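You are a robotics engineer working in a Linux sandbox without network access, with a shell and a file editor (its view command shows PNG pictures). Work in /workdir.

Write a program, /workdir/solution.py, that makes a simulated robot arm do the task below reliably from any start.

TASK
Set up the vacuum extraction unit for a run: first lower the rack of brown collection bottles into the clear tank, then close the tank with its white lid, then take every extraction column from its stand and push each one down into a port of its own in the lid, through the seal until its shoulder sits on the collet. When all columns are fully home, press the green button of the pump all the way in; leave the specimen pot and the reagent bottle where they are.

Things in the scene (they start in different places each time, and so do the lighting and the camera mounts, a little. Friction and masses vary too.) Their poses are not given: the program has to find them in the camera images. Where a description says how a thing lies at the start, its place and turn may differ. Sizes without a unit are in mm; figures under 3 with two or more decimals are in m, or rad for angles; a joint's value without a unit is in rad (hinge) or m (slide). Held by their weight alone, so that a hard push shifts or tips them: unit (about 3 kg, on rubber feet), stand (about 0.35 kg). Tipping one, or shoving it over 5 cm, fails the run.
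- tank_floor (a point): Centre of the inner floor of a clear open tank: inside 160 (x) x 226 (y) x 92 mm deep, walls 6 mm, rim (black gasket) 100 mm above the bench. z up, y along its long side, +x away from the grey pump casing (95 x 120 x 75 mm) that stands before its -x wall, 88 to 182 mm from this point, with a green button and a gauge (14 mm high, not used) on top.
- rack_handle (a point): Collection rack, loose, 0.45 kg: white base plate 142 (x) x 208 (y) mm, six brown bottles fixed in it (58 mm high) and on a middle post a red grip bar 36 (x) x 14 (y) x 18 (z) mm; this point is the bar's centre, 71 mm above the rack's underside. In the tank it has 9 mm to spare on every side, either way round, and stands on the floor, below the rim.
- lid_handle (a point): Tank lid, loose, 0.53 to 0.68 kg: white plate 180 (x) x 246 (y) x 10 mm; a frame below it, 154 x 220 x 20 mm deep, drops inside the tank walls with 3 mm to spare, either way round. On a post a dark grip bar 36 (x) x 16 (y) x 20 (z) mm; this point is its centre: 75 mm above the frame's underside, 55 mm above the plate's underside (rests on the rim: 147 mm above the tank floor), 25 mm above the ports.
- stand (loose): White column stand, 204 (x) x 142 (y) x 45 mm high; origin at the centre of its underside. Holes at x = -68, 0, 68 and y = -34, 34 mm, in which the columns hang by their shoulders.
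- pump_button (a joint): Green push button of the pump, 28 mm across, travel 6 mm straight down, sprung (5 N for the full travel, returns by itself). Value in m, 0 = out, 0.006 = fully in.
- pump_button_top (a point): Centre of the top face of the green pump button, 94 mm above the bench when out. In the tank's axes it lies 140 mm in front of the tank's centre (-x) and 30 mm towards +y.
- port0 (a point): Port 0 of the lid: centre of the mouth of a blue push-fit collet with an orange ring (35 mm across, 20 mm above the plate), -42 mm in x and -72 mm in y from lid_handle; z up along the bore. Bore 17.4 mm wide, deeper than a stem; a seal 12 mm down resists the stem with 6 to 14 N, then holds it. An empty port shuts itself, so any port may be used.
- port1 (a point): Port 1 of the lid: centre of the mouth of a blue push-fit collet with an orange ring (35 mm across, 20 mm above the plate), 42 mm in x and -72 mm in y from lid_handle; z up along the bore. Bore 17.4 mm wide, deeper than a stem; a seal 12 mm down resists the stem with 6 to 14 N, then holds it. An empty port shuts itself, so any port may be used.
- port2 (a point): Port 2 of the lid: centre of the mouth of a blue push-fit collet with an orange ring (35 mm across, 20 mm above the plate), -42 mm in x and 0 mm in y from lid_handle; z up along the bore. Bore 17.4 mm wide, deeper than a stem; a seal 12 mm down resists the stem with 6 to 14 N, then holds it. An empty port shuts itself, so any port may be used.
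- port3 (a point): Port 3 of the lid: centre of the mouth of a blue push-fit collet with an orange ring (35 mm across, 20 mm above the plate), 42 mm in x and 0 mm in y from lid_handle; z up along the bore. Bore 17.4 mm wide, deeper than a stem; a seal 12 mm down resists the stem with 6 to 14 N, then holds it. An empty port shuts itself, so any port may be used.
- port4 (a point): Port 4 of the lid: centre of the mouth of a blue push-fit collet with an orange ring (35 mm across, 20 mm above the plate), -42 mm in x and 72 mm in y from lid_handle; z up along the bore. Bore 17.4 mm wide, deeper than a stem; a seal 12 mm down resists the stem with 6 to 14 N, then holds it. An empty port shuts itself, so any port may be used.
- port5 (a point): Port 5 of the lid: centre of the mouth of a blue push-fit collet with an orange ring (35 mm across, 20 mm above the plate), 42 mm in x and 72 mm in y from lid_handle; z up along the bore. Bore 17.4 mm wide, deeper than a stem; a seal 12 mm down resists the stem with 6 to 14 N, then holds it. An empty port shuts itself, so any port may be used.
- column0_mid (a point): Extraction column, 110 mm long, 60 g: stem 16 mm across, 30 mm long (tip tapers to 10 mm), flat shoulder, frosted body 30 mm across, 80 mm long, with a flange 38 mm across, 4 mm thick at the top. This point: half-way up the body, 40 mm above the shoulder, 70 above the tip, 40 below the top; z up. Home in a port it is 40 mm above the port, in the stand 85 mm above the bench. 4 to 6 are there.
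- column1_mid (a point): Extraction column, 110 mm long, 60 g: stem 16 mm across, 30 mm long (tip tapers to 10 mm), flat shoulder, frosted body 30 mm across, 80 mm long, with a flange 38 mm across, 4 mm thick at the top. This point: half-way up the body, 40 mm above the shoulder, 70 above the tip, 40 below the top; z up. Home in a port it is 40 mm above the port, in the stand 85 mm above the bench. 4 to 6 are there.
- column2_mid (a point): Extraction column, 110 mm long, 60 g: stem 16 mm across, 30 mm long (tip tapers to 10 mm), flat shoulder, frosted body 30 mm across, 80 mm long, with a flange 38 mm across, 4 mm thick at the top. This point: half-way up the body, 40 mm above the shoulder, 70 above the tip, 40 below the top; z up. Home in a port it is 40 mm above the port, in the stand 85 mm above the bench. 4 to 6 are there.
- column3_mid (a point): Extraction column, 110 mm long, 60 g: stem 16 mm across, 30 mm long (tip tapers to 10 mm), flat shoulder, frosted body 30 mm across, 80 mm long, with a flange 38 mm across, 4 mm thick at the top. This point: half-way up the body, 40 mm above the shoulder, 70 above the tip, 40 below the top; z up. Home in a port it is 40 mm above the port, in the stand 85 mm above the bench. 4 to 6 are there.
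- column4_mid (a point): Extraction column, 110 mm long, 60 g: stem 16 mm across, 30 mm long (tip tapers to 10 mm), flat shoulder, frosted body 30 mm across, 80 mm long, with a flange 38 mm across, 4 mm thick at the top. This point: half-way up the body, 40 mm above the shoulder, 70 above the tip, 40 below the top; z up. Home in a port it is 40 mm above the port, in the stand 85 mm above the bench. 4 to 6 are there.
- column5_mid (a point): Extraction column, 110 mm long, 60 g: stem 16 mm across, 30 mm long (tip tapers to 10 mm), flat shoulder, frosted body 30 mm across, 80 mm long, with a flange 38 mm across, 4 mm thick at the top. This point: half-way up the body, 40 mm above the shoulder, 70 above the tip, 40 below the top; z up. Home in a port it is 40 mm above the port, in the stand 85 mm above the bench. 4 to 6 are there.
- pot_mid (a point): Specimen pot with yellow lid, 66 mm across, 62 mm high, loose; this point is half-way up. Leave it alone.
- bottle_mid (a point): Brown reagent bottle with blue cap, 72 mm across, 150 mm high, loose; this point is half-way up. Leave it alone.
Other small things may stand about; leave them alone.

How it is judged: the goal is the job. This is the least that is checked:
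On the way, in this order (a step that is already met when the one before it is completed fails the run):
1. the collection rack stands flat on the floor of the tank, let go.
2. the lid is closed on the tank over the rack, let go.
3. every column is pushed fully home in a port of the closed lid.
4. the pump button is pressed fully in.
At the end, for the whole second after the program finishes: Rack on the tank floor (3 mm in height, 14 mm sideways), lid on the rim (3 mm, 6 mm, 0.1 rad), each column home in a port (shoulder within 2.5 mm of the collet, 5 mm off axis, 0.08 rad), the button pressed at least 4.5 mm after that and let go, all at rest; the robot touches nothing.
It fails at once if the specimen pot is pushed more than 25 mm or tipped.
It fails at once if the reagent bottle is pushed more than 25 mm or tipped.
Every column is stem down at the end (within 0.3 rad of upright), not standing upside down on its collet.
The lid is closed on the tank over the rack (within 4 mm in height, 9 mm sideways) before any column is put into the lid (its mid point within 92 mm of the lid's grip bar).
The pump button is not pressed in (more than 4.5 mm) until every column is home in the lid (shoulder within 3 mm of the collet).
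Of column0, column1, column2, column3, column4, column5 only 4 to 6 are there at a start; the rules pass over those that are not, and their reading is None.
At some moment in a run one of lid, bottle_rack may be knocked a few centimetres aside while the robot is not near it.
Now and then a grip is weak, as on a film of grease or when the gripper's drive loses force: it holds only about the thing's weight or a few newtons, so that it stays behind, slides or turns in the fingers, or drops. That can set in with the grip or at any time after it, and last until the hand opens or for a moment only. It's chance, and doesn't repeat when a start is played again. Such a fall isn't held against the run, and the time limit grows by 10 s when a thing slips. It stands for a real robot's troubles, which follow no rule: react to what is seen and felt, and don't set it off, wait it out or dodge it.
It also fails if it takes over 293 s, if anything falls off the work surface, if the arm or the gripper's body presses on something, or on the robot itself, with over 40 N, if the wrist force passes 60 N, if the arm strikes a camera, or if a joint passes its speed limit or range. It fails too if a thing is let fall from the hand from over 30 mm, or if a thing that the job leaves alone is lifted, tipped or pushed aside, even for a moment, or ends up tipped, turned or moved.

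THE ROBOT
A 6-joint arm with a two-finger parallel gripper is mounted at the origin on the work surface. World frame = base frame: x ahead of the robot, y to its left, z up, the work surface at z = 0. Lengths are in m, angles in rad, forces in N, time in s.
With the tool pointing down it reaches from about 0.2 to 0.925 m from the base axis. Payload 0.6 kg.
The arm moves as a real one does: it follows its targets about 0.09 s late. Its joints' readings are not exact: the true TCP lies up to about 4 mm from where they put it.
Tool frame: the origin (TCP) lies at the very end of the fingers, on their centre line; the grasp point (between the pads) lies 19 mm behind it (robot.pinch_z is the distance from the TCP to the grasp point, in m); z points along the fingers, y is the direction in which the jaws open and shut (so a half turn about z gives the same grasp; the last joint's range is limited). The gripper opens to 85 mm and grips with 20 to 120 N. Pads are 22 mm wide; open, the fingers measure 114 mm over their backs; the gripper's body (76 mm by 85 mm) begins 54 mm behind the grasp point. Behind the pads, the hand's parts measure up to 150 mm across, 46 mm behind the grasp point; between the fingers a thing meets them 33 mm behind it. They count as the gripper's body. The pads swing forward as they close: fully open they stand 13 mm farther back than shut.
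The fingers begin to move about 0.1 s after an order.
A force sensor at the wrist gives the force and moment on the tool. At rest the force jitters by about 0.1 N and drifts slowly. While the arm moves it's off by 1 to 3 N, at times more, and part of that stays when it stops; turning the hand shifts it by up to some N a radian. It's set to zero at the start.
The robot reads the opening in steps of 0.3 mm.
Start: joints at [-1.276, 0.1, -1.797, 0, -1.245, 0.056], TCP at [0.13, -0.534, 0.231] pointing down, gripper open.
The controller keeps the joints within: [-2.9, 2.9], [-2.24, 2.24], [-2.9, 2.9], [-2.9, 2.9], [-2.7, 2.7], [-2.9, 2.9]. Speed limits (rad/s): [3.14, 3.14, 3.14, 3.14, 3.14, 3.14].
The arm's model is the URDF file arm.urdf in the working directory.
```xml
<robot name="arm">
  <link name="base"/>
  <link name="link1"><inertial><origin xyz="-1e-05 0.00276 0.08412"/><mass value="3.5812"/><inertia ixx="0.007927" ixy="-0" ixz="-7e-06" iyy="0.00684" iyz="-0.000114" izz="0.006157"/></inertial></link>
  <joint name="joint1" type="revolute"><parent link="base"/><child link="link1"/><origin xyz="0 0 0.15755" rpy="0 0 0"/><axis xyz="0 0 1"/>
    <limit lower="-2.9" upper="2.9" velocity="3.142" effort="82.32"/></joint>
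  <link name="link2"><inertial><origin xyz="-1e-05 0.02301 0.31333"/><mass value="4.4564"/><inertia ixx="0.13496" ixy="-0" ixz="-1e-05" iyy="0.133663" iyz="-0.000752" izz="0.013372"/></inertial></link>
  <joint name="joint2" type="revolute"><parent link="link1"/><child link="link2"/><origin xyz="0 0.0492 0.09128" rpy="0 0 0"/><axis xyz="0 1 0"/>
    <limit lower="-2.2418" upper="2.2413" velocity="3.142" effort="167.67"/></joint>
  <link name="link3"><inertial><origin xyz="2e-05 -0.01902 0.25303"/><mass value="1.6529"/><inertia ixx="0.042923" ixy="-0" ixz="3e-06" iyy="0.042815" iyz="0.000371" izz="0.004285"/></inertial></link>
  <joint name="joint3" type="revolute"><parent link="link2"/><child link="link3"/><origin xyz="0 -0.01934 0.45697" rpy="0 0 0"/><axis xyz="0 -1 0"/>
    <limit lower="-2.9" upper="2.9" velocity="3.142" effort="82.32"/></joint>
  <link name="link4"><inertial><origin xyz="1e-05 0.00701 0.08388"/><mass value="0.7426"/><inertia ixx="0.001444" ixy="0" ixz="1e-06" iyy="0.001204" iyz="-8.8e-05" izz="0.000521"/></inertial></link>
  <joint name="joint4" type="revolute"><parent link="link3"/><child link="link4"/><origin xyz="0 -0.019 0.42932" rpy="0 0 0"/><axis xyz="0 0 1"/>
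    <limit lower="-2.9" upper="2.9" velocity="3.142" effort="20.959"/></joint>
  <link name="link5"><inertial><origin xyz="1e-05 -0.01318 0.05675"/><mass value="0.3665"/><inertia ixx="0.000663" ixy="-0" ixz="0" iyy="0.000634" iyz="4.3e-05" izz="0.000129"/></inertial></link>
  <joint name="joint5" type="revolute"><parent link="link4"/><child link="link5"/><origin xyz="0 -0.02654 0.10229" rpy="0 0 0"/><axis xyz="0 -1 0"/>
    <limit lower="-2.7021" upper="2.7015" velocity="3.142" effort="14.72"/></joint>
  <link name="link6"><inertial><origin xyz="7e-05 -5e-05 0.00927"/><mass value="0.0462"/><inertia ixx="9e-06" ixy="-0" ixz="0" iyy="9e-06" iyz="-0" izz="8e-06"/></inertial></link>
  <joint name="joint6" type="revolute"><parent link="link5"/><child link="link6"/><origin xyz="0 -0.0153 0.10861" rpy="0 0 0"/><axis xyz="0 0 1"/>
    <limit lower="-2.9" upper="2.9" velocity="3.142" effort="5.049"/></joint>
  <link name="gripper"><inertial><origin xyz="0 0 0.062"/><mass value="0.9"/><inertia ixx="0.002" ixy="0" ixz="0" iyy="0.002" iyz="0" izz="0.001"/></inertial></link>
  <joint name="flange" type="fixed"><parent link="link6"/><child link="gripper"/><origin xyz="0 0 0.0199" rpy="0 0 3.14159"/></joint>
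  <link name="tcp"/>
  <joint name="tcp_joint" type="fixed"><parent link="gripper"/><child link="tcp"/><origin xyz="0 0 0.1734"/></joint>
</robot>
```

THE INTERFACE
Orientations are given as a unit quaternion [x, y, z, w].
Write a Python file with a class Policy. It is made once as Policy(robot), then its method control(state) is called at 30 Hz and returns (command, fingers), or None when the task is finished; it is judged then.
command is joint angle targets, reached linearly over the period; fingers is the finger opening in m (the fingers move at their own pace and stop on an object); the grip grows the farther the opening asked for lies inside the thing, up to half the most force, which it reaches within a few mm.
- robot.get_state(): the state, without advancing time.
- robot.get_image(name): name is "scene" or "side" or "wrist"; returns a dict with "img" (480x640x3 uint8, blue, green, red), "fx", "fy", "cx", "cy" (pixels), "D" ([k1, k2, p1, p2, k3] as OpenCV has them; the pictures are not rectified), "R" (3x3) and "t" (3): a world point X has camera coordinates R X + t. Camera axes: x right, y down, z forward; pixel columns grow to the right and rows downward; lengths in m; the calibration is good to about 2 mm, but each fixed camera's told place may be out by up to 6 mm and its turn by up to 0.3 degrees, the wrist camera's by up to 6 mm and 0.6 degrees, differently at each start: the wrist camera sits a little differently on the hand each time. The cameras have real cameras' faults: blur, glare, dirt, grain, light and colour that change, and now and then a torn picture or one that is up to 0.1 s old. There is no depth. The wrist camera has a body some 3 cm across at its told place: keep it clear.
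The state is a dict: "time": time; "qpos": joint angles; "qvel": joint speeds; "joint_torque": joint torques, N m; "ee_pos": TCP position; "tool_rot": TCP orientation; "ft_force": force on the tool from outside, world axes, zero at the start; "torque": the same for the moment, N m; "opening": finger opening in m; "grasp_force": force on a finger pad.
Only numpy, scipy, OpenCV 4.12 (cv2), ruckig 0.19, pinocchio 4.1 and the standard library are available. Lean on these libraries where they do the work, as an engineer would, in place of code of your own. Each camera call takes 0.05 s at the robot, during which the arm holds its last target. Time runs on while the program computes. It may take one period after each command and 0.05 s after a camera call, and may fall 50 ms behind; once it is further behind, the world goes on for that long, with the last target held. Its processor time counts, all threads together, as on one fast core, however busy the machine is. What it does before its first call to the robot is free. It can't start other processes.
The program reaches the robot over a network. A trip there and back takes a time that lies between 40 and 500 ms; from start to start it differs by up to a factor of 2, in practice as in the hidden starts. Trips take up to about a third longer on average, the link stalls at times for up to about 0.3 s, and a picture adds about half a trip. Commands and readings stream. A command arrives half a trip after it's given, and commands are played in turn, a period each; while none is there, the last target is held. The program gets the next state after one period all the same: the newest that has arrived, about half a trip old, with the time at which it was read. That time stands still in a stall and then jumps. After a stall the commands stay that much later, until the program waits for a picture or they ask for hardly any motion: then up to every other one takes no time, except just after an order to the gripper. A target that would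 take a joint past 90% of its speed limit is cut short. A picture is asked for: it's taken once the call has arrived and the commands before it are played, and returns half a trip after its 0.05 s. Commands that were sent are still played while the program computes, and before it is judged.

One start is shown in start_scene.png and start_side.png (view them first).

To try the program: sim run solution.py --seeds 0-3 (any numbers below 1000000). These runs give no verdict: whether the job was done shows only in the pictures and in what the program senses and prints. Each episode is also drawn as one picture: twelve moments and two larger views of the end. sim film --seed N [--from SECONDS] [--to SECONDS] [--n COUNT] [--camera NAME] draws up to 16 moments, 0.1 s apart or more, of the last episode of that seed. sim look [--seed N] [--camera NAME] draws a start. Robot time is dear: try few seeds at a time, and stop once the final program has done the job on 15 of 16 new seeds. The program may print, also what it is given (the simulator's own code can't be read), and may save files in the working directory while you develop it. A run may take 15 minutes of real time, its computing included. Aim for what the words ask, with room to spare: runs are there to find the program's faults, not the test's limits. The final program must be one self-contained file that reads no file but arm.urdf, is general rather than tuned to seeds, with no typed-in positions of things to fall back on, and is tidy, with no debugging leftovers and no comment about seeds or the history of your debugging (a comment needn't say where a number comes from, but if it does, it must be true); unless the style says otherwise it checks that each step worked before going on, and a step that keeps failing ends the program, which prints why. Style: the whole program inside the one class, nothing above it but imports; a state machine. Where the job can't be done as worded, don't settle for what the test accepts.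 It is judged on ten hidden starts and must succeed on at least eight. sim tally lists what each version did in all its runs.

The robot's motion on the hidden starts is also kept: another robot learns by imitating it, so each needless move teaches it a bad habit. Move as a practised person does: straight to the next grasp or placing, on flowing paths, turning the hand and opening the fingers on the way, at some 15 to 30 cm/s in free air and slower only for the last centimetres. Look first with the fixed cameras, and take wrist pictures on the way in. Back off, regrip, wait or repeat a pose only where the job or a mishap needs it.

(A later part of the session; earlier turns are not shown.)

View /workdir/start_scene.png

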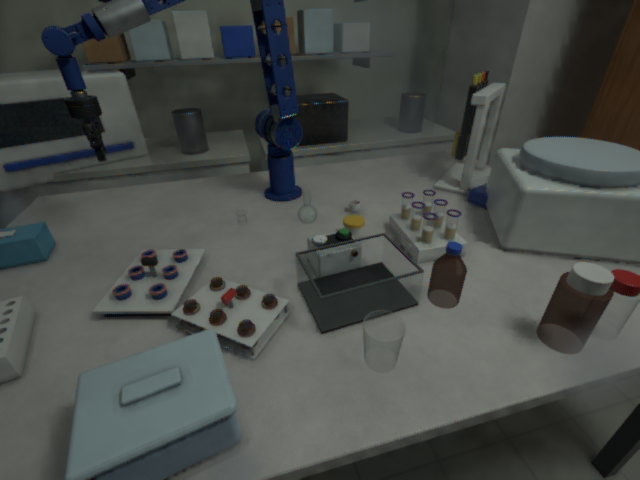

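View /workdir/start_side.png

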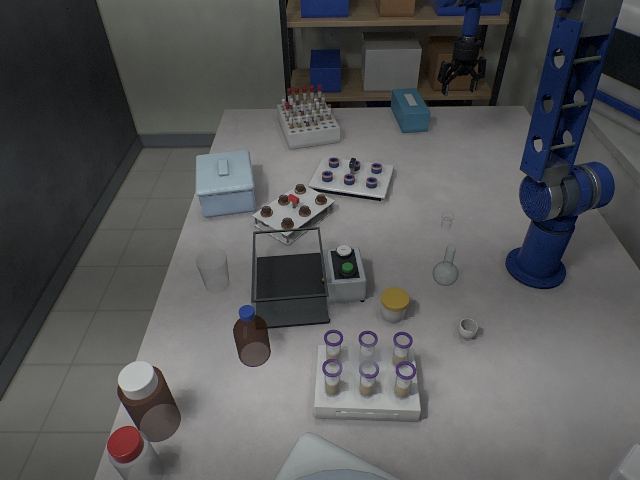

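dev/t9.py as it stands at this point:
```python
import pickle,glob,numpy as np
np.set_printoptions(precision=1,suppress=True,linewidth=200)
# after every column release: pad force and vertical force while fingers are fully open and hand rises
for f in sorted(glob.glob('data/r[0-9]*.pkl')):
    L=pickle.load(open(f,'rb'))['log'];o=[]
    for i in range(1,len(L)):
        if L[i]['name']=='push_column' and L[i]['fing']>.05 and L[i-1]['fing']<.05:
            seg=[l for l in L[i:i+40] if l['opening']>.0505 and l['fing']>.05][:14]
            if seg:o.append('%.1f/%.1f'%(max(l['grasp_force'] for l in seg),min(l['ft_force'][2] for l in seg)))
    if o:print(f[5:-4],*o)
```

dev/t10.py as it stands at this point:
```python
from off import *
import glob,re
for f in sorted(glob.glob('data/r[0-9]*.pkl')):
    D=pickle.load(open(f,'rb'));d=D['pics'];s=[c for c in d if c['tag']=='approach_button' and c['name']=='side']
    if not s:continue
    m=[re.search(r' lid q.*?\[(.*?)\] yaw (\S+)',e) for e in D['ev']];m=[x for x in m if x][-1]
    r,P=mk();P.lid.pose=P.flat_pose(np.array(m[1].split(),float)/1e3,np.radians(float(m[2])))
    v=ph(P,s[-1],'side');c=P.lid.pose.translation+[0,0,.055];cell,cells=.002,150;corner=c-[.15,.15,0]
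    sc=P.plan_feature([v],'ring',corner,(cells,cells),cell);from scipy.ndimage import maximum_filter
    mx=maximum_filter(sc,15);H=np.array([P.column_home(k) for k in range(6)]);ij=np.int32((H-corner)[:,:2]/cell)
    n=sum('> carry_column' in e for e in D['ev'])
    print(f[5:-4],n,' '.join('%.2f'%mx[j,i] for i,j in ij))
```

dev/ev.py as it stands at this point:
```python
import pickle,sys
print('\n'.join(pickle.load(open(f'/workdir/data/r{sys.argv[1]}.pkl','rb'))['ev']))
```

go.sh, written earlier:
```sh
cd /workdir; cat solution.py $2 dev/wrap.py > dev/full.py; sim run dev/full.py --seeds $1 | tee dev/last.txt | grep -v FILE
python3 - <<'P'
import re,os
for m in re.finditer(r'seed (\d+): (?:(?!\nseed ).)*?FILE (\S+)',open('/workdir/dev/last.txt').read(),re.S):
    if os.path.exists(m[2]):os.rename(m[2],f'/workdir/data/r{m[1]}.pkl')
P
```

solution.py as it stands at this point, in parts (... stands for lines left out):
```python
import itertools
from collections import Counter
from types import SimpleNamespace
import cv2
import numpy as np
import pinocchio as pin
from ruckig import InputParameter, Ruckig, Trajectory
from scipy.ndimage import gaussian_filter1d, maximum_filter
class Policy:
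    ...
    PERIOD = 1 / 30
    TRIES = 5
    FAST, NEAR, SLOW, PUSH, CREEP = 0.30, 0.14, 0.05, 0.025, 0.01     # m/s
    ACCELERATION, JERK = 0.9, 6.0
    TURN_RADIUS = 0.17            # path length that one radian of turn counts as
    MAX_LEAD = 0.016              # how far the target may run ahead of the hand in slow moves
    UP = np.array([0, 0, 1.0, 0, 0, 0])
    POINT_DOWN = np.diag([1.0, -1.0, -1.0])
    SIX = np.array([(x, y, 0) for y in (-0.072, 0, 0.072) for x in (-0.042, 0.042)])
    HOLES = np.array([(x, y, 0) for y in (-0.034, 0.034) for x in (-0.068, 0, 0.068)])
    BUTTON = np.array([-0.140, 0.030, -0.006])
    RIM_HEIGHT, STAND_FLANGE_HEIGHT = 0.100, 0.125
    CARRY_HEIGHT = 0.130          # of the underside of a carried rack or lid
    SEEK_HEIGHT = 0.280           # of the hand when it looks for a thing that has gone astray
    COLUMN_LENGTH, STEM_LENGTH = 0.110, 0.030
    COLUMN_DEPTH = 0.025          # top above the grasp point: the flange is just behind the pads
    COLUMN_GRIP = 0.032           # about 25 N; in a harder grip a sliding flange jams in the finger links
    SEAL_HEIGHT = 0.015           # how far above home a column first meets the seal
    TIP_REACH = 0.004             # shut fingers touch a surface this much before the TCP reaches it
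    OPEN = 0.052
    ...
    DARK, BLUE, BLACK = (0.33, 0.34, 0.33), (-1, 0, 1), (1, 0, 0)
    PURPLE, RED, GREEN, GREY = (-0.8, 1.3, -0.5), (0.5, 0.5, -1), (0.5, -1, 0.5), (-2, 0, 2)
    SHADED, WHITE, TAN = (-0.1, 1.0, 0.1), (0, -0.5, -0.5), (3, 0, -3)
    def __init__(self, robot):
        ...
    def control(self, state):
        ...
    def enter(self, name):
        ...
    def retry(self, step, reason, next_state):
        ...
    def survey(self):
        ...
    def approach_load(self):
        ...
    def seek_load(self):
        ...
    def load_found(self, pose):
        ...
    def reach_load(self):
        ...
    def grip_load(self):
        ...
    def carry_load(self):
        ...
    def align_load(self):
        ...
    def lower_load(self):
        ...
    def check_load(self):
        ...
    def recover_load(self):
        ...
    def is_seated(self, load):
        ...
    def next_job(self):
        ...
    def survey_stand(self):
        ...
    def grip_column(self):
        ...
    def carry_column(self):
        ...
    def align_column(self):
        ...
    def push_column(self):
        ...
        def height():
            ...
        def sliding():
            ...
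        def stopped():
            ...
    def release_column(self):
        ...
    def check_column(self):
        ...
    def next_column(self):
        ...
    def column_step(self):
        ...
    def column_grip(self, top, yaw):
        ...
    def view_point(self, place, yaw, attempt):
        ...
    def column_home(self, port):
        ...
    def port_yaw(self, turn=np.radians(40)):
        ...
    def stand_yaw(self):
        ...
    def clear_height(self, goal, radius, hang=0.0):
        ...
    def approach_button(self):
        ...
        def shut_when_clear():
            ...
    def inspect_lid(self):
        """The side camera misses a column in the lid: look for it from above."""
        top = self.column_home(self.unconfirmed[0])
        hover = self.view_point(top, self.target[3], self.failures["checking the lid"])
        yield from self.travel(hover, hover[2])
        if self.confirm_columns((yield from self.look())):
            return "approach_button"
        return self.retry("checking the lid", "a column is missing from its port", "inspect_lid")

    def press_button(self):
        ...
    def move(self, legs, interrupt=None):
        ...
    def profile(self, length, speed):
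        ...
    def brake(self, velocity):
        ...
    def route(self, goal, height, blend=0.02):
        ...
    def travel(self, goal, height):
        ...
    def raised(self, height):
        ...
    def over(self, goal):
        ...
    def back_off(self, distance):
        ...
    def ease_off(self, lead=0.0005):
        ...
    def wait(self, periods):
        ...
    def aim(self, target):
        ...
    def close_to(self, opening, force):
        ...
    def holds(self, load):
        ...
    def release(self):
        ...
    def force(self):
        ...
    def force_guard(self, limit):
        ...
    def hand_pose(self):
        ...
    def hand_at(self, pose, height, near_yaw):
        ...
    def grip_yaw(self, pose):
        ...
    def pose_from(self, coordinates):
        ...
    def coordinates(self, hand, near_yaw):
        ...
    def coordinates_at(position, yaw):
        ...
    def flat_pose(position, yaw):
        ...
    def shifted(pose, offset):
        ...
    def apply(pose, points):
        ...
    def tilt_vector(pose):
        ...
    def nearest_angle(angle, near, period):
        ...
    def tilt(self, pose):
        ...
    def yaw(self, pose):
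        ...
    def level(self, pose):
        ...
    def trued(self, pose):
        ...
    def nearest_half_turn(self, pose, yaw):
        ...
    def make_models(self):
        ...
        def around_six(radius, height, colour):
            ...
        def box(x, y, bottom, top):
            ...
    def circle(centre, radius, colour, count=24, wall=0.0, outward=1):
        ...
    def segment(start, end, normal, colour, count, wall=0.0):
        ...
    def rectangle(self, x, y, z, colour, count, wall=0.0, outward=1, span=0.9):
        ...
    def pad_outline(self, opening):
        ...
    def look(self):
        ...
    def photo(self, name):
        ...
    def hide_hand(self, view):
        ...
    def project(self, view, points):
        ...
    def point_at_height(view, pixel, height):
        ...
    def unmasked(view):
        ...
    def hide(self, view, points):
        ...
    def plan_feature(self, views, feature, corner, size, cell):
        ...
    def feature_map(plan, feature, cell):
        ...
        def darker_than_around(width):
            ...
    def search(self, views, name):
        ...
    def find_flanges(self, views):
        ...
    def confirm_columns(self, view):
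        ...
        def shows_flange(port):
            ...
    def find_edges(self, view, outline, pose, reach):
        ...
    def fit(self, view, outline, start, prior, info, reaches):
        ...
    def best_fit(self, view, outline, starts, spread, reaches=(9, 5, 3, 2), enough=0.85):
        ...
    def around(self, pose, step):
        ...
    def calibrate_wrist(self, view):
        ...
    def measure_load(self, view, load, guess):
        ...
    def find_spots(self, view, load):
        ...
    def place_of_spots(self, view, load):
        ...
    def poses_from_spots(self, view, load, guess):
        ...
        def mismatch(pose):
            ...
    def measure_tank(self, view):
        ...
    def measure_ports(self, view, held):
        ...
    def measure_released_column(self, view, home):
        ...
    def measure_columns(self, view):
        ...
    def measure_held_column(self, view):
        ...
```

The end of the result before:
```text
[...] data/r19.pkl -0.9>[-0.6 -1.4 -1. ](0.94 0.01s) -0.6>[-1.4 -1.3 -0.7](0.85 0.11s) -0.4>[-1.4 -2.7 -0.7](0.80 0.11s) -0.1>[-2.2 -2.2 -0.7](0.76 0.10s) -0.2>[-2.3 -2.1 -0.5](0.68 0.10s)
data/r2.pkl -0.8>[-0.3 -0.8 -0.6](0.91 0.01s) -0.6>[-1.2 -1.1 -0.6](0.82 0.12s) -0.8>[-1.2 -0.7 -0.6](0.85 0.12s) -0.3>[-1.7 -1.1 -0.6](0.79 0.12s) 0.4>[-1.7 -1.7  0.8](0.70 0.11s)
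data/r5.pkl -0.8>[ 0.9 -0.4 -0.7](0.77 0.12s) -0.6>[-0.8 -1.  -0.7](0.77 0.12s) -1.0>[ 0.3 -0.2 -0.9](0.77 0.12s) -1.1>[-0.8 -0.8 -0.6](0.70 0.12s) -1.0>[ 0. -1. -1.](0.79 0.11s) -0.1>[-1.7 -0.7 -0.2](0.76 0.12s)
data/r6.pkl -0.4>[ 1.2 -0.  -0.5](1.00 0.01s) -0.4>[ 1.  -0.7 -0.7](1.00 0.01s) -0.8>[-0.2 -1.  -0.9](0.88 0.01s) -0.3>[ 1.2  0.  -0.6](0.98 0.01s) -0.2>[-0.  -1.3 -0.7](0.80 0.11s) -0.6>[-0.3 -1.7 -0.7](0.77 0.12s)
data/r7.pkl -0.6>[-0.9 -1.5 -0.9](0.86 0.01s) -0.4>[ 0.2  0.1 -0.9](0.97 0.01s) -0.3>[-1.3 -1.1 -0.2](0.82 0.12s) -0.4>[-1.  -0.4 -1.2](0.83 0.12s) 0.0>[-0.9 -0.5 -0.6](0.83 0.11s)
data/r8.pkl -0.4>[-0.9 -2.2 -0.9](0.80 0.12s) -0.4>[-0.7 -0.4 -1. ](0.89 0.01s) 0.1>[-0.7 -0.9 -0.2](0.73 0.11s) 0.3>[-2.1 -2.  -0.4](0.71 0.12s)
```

```bash
cd /workdir && sed -i 's/    TRIES = 5/    TRIES = 6/' solution.py && bash dev/go.sh 115-117 dev/x3.py; python3 dev/t9.py | grep -E "r11[567]"; python3 dev/t10.py | grep -E "r11[567]"; for s in 115 116 117; do python3 dev/ev.py $s | grep -E "ABOVE|> check_col|> grip_col|inspect" | cut -c1-120; done
```

```text
seed 115: ran (101.92 s, 0.86 s of it while the program computed)
  peaks (forces smoothed over 0.04 s; joint_speed as a share of its limit): {'wrist_N': 24.41, 'joint_speed': 0.52}
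  printed:
    16.5 Trying carrying the lid again: it slipped out of the fingers.
    33.2 Trying column 1 again: it stood proud of its collet.
    43.7 Trying column 2 again: it stood proud of its collet.
    54.6 Trying column 3 again: it stood proud of its collet.
    65.3 Trying column 4 again: it stood proud of its collet.
    76.3 Trying column 5 again: it stood proud of its collet.
    87.4 Trying column 6 again: it stood proud of its collet.
    94.3 Trying checking the lid again: a column is missing from its port.
    Done: rack in, lid closed, 6 columns home, button pressed.
seed 116: ran (78.92 s, 0.87 s of it while the program computed)
  peaks (forces smoothed over 0.04 s; joint_speed as a share of its limit): {'wrist_N': 29.4, 'joint_speed': 0.56}
  printed:
    5.3 Trying carrying the rack again: it slipped out of the fingers.
    32.8 Trying column 1 again: it stood proud of its collet.
    44.0 Trying column 2 again: it stood proud of its collet.
    55.2 Trying column 3 again: it stood proud of its collet.
    66.2 Trying column 4 again: it stood proud of its collet.
    Done: rack in, lid closed, 4 columns home, button pressed.
seed 117: ran (96.73 s, 0.78 s of it while the program computed)
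  peaks (forces smoothed over 0.04 s; joint_speed as a share of its limit): {'wrist_N': 25.93, 'joint_speed': 0.54}
  printed:
    28.7 Trying column 1 again: it stood proud of its collet.
    39.1 Trying column 2 again: it stood proud of its collet.
    49.8 Trying column 3 again: it stood proud of its collet.
    60.9 Trying column 4 again: it stood proud of its collet.
    71.8 Trying column 5 again: it stood proud of its collet.
    82.8 Trying column 6 again: it stood proud of its collet.
    89.2 Trying checking the lid again: a column is missing from its port.
    Done: rack in, lid closed, 6 columns home, button pressed.
seed 115 drawn, picture: /workdir/pics/film_69_115.png
seed 116 drawn, picture: /workdir/pics/film_69_116.png
seed 117 drawn, picture: /workdir/pics/film_69_117.png
3 run
r115 0.0/-0.3 0.0/-1.2 0.0/-0.2 0.0/-1.6 2.3/-4.4 0.0/-0.9 0.0/-0.3 0.0/-0.4 1.0/-1.2 0.0/-1.0 0.0/-0.1 0.0/-1.1
r116 0.0/0.1 0.0/-0.8 0.0/0.2 0.0/-1.1 2.0/-3.5 0.0/-1.4 0.0/-0.2 0.0/-1.7
r117 0.0/-0.2 0.0/-1.0 0.0/-0.0 0.0/-1.7 0.8/-1.4 0.0/-1.7 0.0/-0.1 0.0/-1.6 0.0/-0.5 0.0/-1.0 0.0/-0.3 0.0/-1.1
r115 6 0.60 0.61 0.58 0.61 0.58 0.60
r116 4 0.00 0.00 0.57 0.58 0.62 0.59
r117 6 0.56 0.52 0.50 0.49 0.56 0.51
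25.7 > grip_column tcp [515.7 327.8 210.9] F [-0.5  0.4  0.4] open 52.0 g 0 dz 75.3
32.2 > check_column tcp [640.2  27.1 179.1] F [ 0.3 -0.3  0.1] open 41.8 g 0 dz 10.5
32.3    pic 12 flange q 0.97 64 [643.5  25.3 221.9] yaw 30.2 tilt [-0.1 36.3] ABOVE 11.5
34.9 > grip_column tcp [640.1  26.9 163.2] F [ 0.3 -0.3 -0.3] open 44.4 g 0 dz -3.5
42.6 > check_column tcp [555.   43.4 177.9] F [ 0.3 -0.3 -0.3] open 49.0 g 0 dz 9.7
42.7    pic 14 flange q 0.88 58 [564.5  40.7 222.5] yaw 30.2 tilt [ 5.1 88.2] ABOVE 11.6
45.5 > grip_column tcp [554.8  43.1 164. ] F [-0.3 -0.2 -0.2] open 40.8 g 0 dz -3.1
53.3 > check_column tcp [649.3 102.2 173.8] F [ 1.1 -0.7 -2.9] open 44.7 g 2 dz 5.9
53.4    pic 16 flange q 0.76 50 [643.9 109.  224.7] yaw 30.2 tilt [-86.6 -34. ] ABOVE 14.2
56.5 > grip_column tcp [649.4 100.3 163.6] F [ 0.5 -0.2 -0.2] open 43.4 g 0 dz -3.2
64.1 > check_column tcp [566.8 113.8 178.7] F [ 0.5 -0.6  0.3] open 46.7 g 0 dz 9.9
64.2    pic 18 flange q 0.86 57 [574.1 109.6 223.1] yaw 30.0 tilt [44.4 91.9] ABOVE 12.6
67.1 > check_column tcp [565.7 113.8 164.2] F [ 0.9 -0.1 -0.6] open 43.1 g 0 dz -2.7
67.2    pic 19 flange q 0.76 50 [565.2 116.5 210.2] yaw 30.2 tilt [-20.7   7.9] ABOVE -0.3
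67.2 > grip_column tcp [564.7 113.9 162.7] F [ 0.5 -0.1  0.3] open 52.0 g 0 dz -4.2
75.1 > check_column tcp [660.6 172.5 175.8] F [ 0.8 -0.6 -3. ] open 47.7 g 1 dz 8.6
75.2    pic 21 flange q 0.77 51 [654.5 178.7 223. ] yaw 30.2 tilt [-66.2 -32.6] ABOVE 12.5
78.2 > grip_column tcp [660.6 171.6 162.1] F [ 0.3 -0.6 -0.2] open 43.4 g 0 dz -4.7
85.7 > check_column tcp [578.6 186.8 178.3] F [ 0.3 -0.2 -0.2] open 47.4 g 0 dz 10.1
85.8    pic 23 flange q 0.82 54 [583.6 183.3 222.3] yaw 30.1 tilt [15.3 86.1] ABOVE 11.8
91.8 > inspect_lid tcp [475.2 156.9 166.5] F [ 1.   0.4 -0.4] open 0.0 g 0
94.3 RETRY checking the lid a column is missing from its port inspect_lid
94.3 > inspect_lid tcp [637.2  -6.4 294.7] F [ 1.  -0.1  0.4] open 0.0 g 0
25.0 > grip_column tcp [438.1 171.3 210.5] F [-0.9  0.4 -0. ] open 52.0 g 0 dz 75.0
31.7 > check_column tcp [672.3 -75.3 175.5] F [-0.7  0.5  0.1] open 50.3 g 0 dz 9.1
31.8    pic 12 flange q 0.92 61 [676.4 -74.7 221.8] yaw 38.9 tilt [-11.3  29. ] ABOVE 12.1
34.6 > check_column tcp [672.6 -74.8 163.6] F [-0.7  0.6  0.5] open 42.1 g 0 dz -2.4
34.7    pic 13 flange q 0.77 51 [673.  -73.7 209.9] yaw 38.9 tilt [-16.9   6.6] ABOVE 0.3
34.7 > grip_column tcp [671.4 -74.8 161.5] F [-0.7  0.2  0.1] open 52.0 g 0 dz -4.4
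42.9 > check_column tcp [588.8 -74.4 177.2] F [-0.4  0.3  0.3] open 40.5 g 0 dz 10.2
43.0    pic 15 flange q 0.92 61 [588.4 -74.8 219.3] yaw 38.9 tilt [-4.9  4. ] ABOVE 9.4
45.6 > check_column tcp [588.9 -75.5 163.5] F [-0.4  0.4  0. ] open 42.1 g 0 dz -2.8
45.8    pic 16 flange q 0.77 51 [588.7 -76.7 209.7] yaw 38.9 tilt [7.3 3.9] ABOVE -0.3
45.8 > grip_column tcp [587.8 -75.4 161.8] F [-0.5  0.3 -0.1] open 52.0 g 0 dz -4.5
53.9 > check_column tcp [672.8  -2.5 174.2] F [ 0.3 -0.3 -4.3] open 47.4 g 2 dz 8.2
54.1    pic 18 flange q 0.79 52 [665.7   2.4 221.8] yaw 38.9 tilt [-62.  -50.4] ABOVE 11.9
57.1 > grip_column tcp [674.4  -3.9 162. ] F [-0.5 -0.1  0.2] open 40.8 g 0 dz -4.2
65.0 > check_column tcp [589.9  -1.7 176.3] F [-0.3  0.5 -0.1] open 45.4 g 0 dz 9.8
65.2    pic 20 flange q 0.80 53 [588.4  -3.7 219.7] yaw 38.9 tilt [-17.6  23.4] ABOVE 9.8
70.1 > inspect_lid tcp [489.9 -43.1 163.1] F [-0.9 -0.3 -0.4] open 0.0 g 0
21.2 > grip_column tcp [482.6 343.8 209.9] F [-0.3  0.6  0.2] open 52.0 g 0 dz 74.7
27.7 > check_column tcp [712.9  31.8 177.2] F [-0.3  1.  -0. ] open 46.7 g 0 dz 9.9
27.9    pic 11 flange q 0.97 64 [716.1  32.2 221.1] yaw 39.2 tilt [-15.3  23.6] ABOVE 11.4
30.4 > grip_column tcp [713.7  32.  163.3] F [-0.6  0.6 -0.1] open 40.8 g 0 dz -2.7
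38.2 > check_column tcp [629.9  32.1 178.6] F [-0.5  0.8 -0.2] open 44.1 g 0 dz 10.7
38.3    pic 13 flange q 0.77 51 [629.9  31.7 223.1] yaw 39.2 tilt [-4.7 12.8] ABOVE 13.0
40.7 > grip_column tcp [629.6  32.1 162.7] F [-1.3  1.  -0.2] open 42.1 g 0 dz -3.7
48.6 > check_column tcp [713.7 108.  176.8] F [-1.   1.3 -2.2] open 46.1 g 1 dz 9.9
48.8    pic 15 flange q 0.71 47 [718.7 100.6 222.2] yaw 39.2 tilt [51.7 45.6] ABOVE 12.4
51.7 > grip_column tcp [713.9 108.3 161.9] F [-0.1  1.2  0.1] open 40.8 g 0 dz -4.2
59.5 > check_column tcp [631.  106.9 179.1] F [-0.2  0.9  0.2] open 38.2 g 0 dz 11.8
59.6    pic 17 flange q 0.88 58 [638.4 107.3 222.4] yaw 39.2 tilt [-17.2  72.4] ABOVE 12.5
62.8 > grip_column tcp [630.5 107.4 163.5] F [-0.7  1.5  0.2] open 40.5 g 0 dz -2.7
70.8 > check_column tcp [714.2 179.4 175.3] F [-0.2  1.   0.2] open 51.7 g 0 dz 9.0
70.9    pic 19 flange q 0.76 50 [714.  178.9 223.2] yaw 39.2 tilt [-3.5 15.4] ABOVE 13.3
74.0 > grip_column tcp [713.9 179.9 162.9] F [-0.2  0.3 -0.5] open 43.4 g 0 dz -3.3
81.8 > check_column tcp [630.8 180.1 177.2] F [-0.7  0.9  0.1] open 48.4 g 0 dz 10.5
81.9    pic 21 flange q 0.74 49 [630.4 179.  221.3] yaw 39.2 tilt [-29.1  29.1] ABOVE 11.4
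86.8 > inspect_lid tcp [530.4 136.1 166.9] F [-1.5  0.2 -0. ] open 0.0 g 0
89.2 RETRY checking the lid a column is missing from its port inspect_lid
89.2 > inspect_lid tcp [ 7.202e+02 -6.000e-01  2.935e+02] F [-1.   1.2  0.5] open 0.0 g 0
```

```bash
cd /workdir && sed -i 's/"a column is missing from its port"/"a column was not seen in its port"/' solution.py && sed -n 268,425p solution.py && sim run solution.py --seeds 120-127
```

```text
    def next_job(self):
        if self.load is self.rack:
            self.load = self.lid
            return "approach_load"
        self.lid.pose = self.nearest_half_turn(self.level(self.lid.pose), self.yaw(self.tank))
        return "survey_stand"

    # ------------------------------------------------------------------ states: columns

    def survey_stand(self):
        """Measure the columns in the stand and give each a port, the farthest ports first."""
        miscounts = self.failures["counting the columns"] + self.failures["emptying the stand"]
        hover = self.view_point(self.stand.translation, self.stand_yaw(), miscounts)
        self.fingers = self.OPEN
        yield from self.travel(hover, self.clear_height(hover, 0.075))
        view = yield from self.look()
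        self.calibrate_wrist(view)
        columns = self.measure_columns(view)
        count = len(columns) + len(self.filled)
        if not max(4, len(self.filled) + len(self.ports)) <= count <= 6:
            return self.retry("counting the columns", f"{count} were accounted for", "survey_stand")
        if not columns:
            self.stand_empty = True
            return "approach_button"
        self.columns = sorted(columns, key=lambda top: np.linalg.norm(top - self.lid.pose.translation))
        free = [port for port in range(6) if port not in self.filled]
        free.sort(key=lambda port: np.linalg.norm(self.column_home(port) - self.stand.translation))
        self.ports = free[:len(columns)][::-1]
        return "grip_column"

    def grip_column(self):
        """Take the next column from above, with the pads just under its flange."""
        top = self.columns[0]
        grip = self.column_grip(top, self.stand_yaw())
        above = self.coordinates_at(top + [0, 0, 0.02], grip[3])
        legs = self.route(above, self.clear_height(above, 0.035)) + [(grip, self.NEAR, 0.01)]
        if (yield from self.move(legs, self.force_guard(10))):
            yield from self.back_off(0.05)
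            return self.retry(self.column_step(), "the fingers met something", "survey_stand")
        yield from self.close_to(self.COLUMN_GRIP, 15)
        if self.state["grasp_force"] < 1:
            yield from self.release()
            return self.retry(self.column_step(), "the fingers missed it", "survey_stand")
        self.in_hand = self.hand_pose().actInv(self.flat_pose(top, grip[3]))
        return "carry_column"

    def carry_column(self):
        """Draw the column out of the stand and bring its tip above the port."""
        top = self.column_home(self.ports[0]) + [0, 0, self.STEM_LENGTH + 0.016]
        hover = self.coordinates(self.flat_pose(top, self.port_yaw()) * self.in_hand.inverse(), self.port_yaw())
        hang = self.COLUMN_LENGTH + self.in_hand.translation[2]
        yield from self.travel(hover, self.clear_height(hover, 0.02, hang))
        return "align_column"

    def align_column(self):
        """Measure the port and the column in the hand, and line them up."""
        view = yield from self.look()
        column = self.measure_held_column(view)
        if column is None and self.state["grasp_force"] < 1:
            return self.retry(self.column_step(), "it slipped out of the fingers", "survey_stand")
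        if column is None:
            return self.retry(self.column_step(), "it was not seen in the hand", "align_column")
        # If a second picture does not show the port either, its last known place will do: the push is guarded.
        if not self.measure_ports(view, column) and not self.failures[self.column_step()]:
            return self.retry(self.column_step(), "its port was not seen", "align_column")
        self.in_hand = view.hand.actInv(column)
        home = self.flat_pose(self.column_home(self.ports[0]), self.port_yaw())
        self.goal = self.coordinates(home * self.in_hand.inverse(), self.target[3])
        return "push_column"

    def push_column(self):
        """Push the stem through the seal until the shoulder stops it, or the column slides in the hand."""
        rest, grip = self.force(), self.state["grasp_force"]

        def height():
            return self.state["ee_pos"][2] - self.goal[2]

        def sliding():
            # The pads lose their load as the flange moves up past them.
            return height() < -0.006 or height() < self.SEAL_HEIGHT and self.state["grasp_force"] < 0.6 * max(grip, 15)

        def stopped():
            return sliding() or self.force()[2] - rest[2] > (8 if height() > 0.021 else 17)

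        seal = min(self.SEAL_HEIGHT, self.target[2] - self.goal[2])
        legs = [(self.over(self.goal), self.SLOW, 0), (self.goal + seal * self.UP, self.SLOW, 0.004),
                (self.goal - 0.007 * self.UP, self.PUSH, 0.001), (self.goal - 0.016 * self.UP, self.CREEP, 0.0005)]
        at_stop = yield from self.move(legs, stopped)
        if sliding():
            self.fingers = self.OPEN
            yield from self.wait(4)
            yield from self.move([(self.goal + 0.011 * self.UP, self.NEAR, 0)])
        elif height() > 0.019:
            yield from self.move([(self.goal + (self.STEM_LENGTH + 0.016) * self.UP, self.NEAR, 0)])
            return self.retry(self.column_step(), "its tip missed the bore", "align_column")
        else:
            felt_home = at_stop and height() < -0.0007
            if (yield from self.release_column()) and felt_home:
                return self.next_column()
        return "check_column"

    def release_column(self):
        """Sink a little while letting go, or the pads hook the flange as they draw back. True if none did."""
        yield from self.ease_off(0.003)
        yield from self.release()
        if self.state["grasp_force"] < 1:
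            return True
        yield from self.move([(self.target - 0.005 * self.UP, self.SLOW, 0)])
        return False

    def check_column(self):
        """The push ended in doubt: see how high the column stands, and take it again if it is not home."""
        home = self.column_home(self.ports[0])
        column = self.measure_released_column((yield from self.look()), home)
        if column is None:
            return self.retry(self.column_step(), "it was not seen in its port", "check_column")
        if column[2] - home[2] > 0.0012:
            self.goal = self.column_grip(home, self.target[3])
            # It may lean: meet it half-way and let the pads set it upright.
            top = np.r_[(column + home)[:2] / 2, column[2]]
            yield from self.move([(self.column_grip(top, self.target[3]), self.NEAR, 0)])
            yield from self.close_to(self.COLUMN_GRIP, 15)
            yield from self.wait(2)
            return self.retry(self.column_step(), "it stood proud of its collet", "push_column")
        return self.next_column()

    def next_column(self):
        self.filled.append(self.ports.pop(0))
        self.unconfirmed.append(self.filled[-1])
        self.columns.pop(0)
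        return "grip_column" if self.columns else "approach_button"

    def column_step(self):
        return f"column {len(self.filled) + 1}"

    def column_grip(self, top, yaw):
        return self.coordinates_at(top - [0, 0, self.COLUMN_DEPTH + self.robot.pinch_z], yaw)

    def view_point(self, place, yaw, attempt):
        """Above a place and back from it, so that the fingers hide no flange; each attempt looks from elsewhere."""
        offset = np.array([-0.035, (0, 0.04, -0.04)[attempt % 3], 0.085])
        return self.coordinates_at(self.flat_pose(place, yaw).act(offset), yaw)

    def column_home(self, port):
        """Where the top of a column is when it is home in this port."""
        return self.lid.pose.act(self.SIX[port] + [0, 0, self.COLUMN_LENGTH - self.STEM_LENGTH - 0.025])

    def port_yaw(self, turn=np.radians(40)):
        """Jaws slantwise between the neighbours, with the camera on the side of the stand."""
        return self.yaw(self.tank) + np.copysign(turn, self.tank.actInv(self.stand).translation[1])

    def stand_yaw(self):
        """Jaws along a diagonal of the stand's grid."""
        return self.nearest_angle(self.yaw(self.stand) + np.pi / 4, self.port_yaw(), np.pi / 2)

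    def clear_height(self, goal, radius, hang=0.0):
        """Hand height at which what hangs below it passes over everything on the way to the goal."""
        start, way = self.target[:2], goal[:2] - self.target[:2]
seed 120: ran (63.33 s, 0.57 s of it while the program computed)
  peaks (forces smoothed over 0.04 s; joint_speed as a share of its limit): {'wrist_N': 29.61, 'joint_speed': 0.57}
  printed:
    Done: rack in, lid closed, 4 columns home, button pressed.
seed 121: ran (86.08 s, 0.42 s of it while the program computed)
  peaks (forces smoothed over 0.04 s; joint_speed as a share of its limit): {'wrist_N': 22.03, 'joint_speed': 0.55}
  printed:
    Done: rack in, lid closed, 6 columns home, button pressed.
seed 122: ran (82.32 s, 0.55 s of it while the program computed)
  peaks (forces smoothed over 0.04 s; joint_speed as a share of its limit): {'wrist_N': 25.62, 'joint_speed': 0.54}
  printed:
    Trying carrying the rack again: it slipped out of the fingers.
    Done: rack in, lid closed, 6 columns home, button pressed.
seed 123: ran (64.1 s, 0.32 s of it while the program computed)
  peaks (forces smoothed over 0.04 s; joint_speed as a share of its limit): {'wrist_N': 24.66, 'joint_speed': 0.55}
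  printed:
    Done: rack in, lid closed, 4 columns home, button pressed.
seed 124: ran (73.77 s, 0.51 s of it while the program computed)
  peaks (forces smoothed over 0.04 s; joint_speed as a share of its limit): {'wrist_N': 30.56, 'joint_speed': 0.55}
  printed:
    Trying column 4 again: it stood proud of its collet.
    Done: rack in, lid closed, 5 columns home, button pressed.
seed 125: ran (60.29 s, 0.32 s of it while the program computed)
  peaks (forces smoothed over 0.04 s; joint_speed as a share of its limit): {'wrist_N': 20.75, 'joint_speed': 0.53}
  printed:
    Done: rack in, lid closed, 4 columns home, button pressed.
seed 126: ran (77.99 s, 0.46 s of it while the program computed)
  peaks (forces smoothed over 0.04 s; joint_speed as a share of its limit): {'wrist_N': 26.36, 'joint_speed': 0.54}
  printed:
    Done: rack in, lid closed, 6 columns home, button pressed.
seed 127: ran (82.74 s, 0.17 s of it while the program computed)
  peaks (forces smoothed over 0.04 s; joint_speed as a share of its limit): {'wrist_N': 28.29, 'joint_speed': 0.53}
  printed:
    Done: rack in, lid closed, 6 columns home, button pressed.
seed 120 drawn, picture: /workdir/pics/film_77_120.png
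seed 121 drawn, picture: /workdir/pics/film_77_121.png
seed 122 drawn, picture: /workdir/pics/film_77_122.png
seed 123 drawn, picture: /workdir/pics/film_77_123.png
seed 124 drawn, picture: /workdir/pics/film_77_124.png
seed 125 drawn, picture: /workdir/pics/film_77_125.png
seed 126 drawn, picture: /workdir/pics/film_77_126.png
seed 127 drawn, picture: /workdir/pics/film_77_127.png
8 run
```

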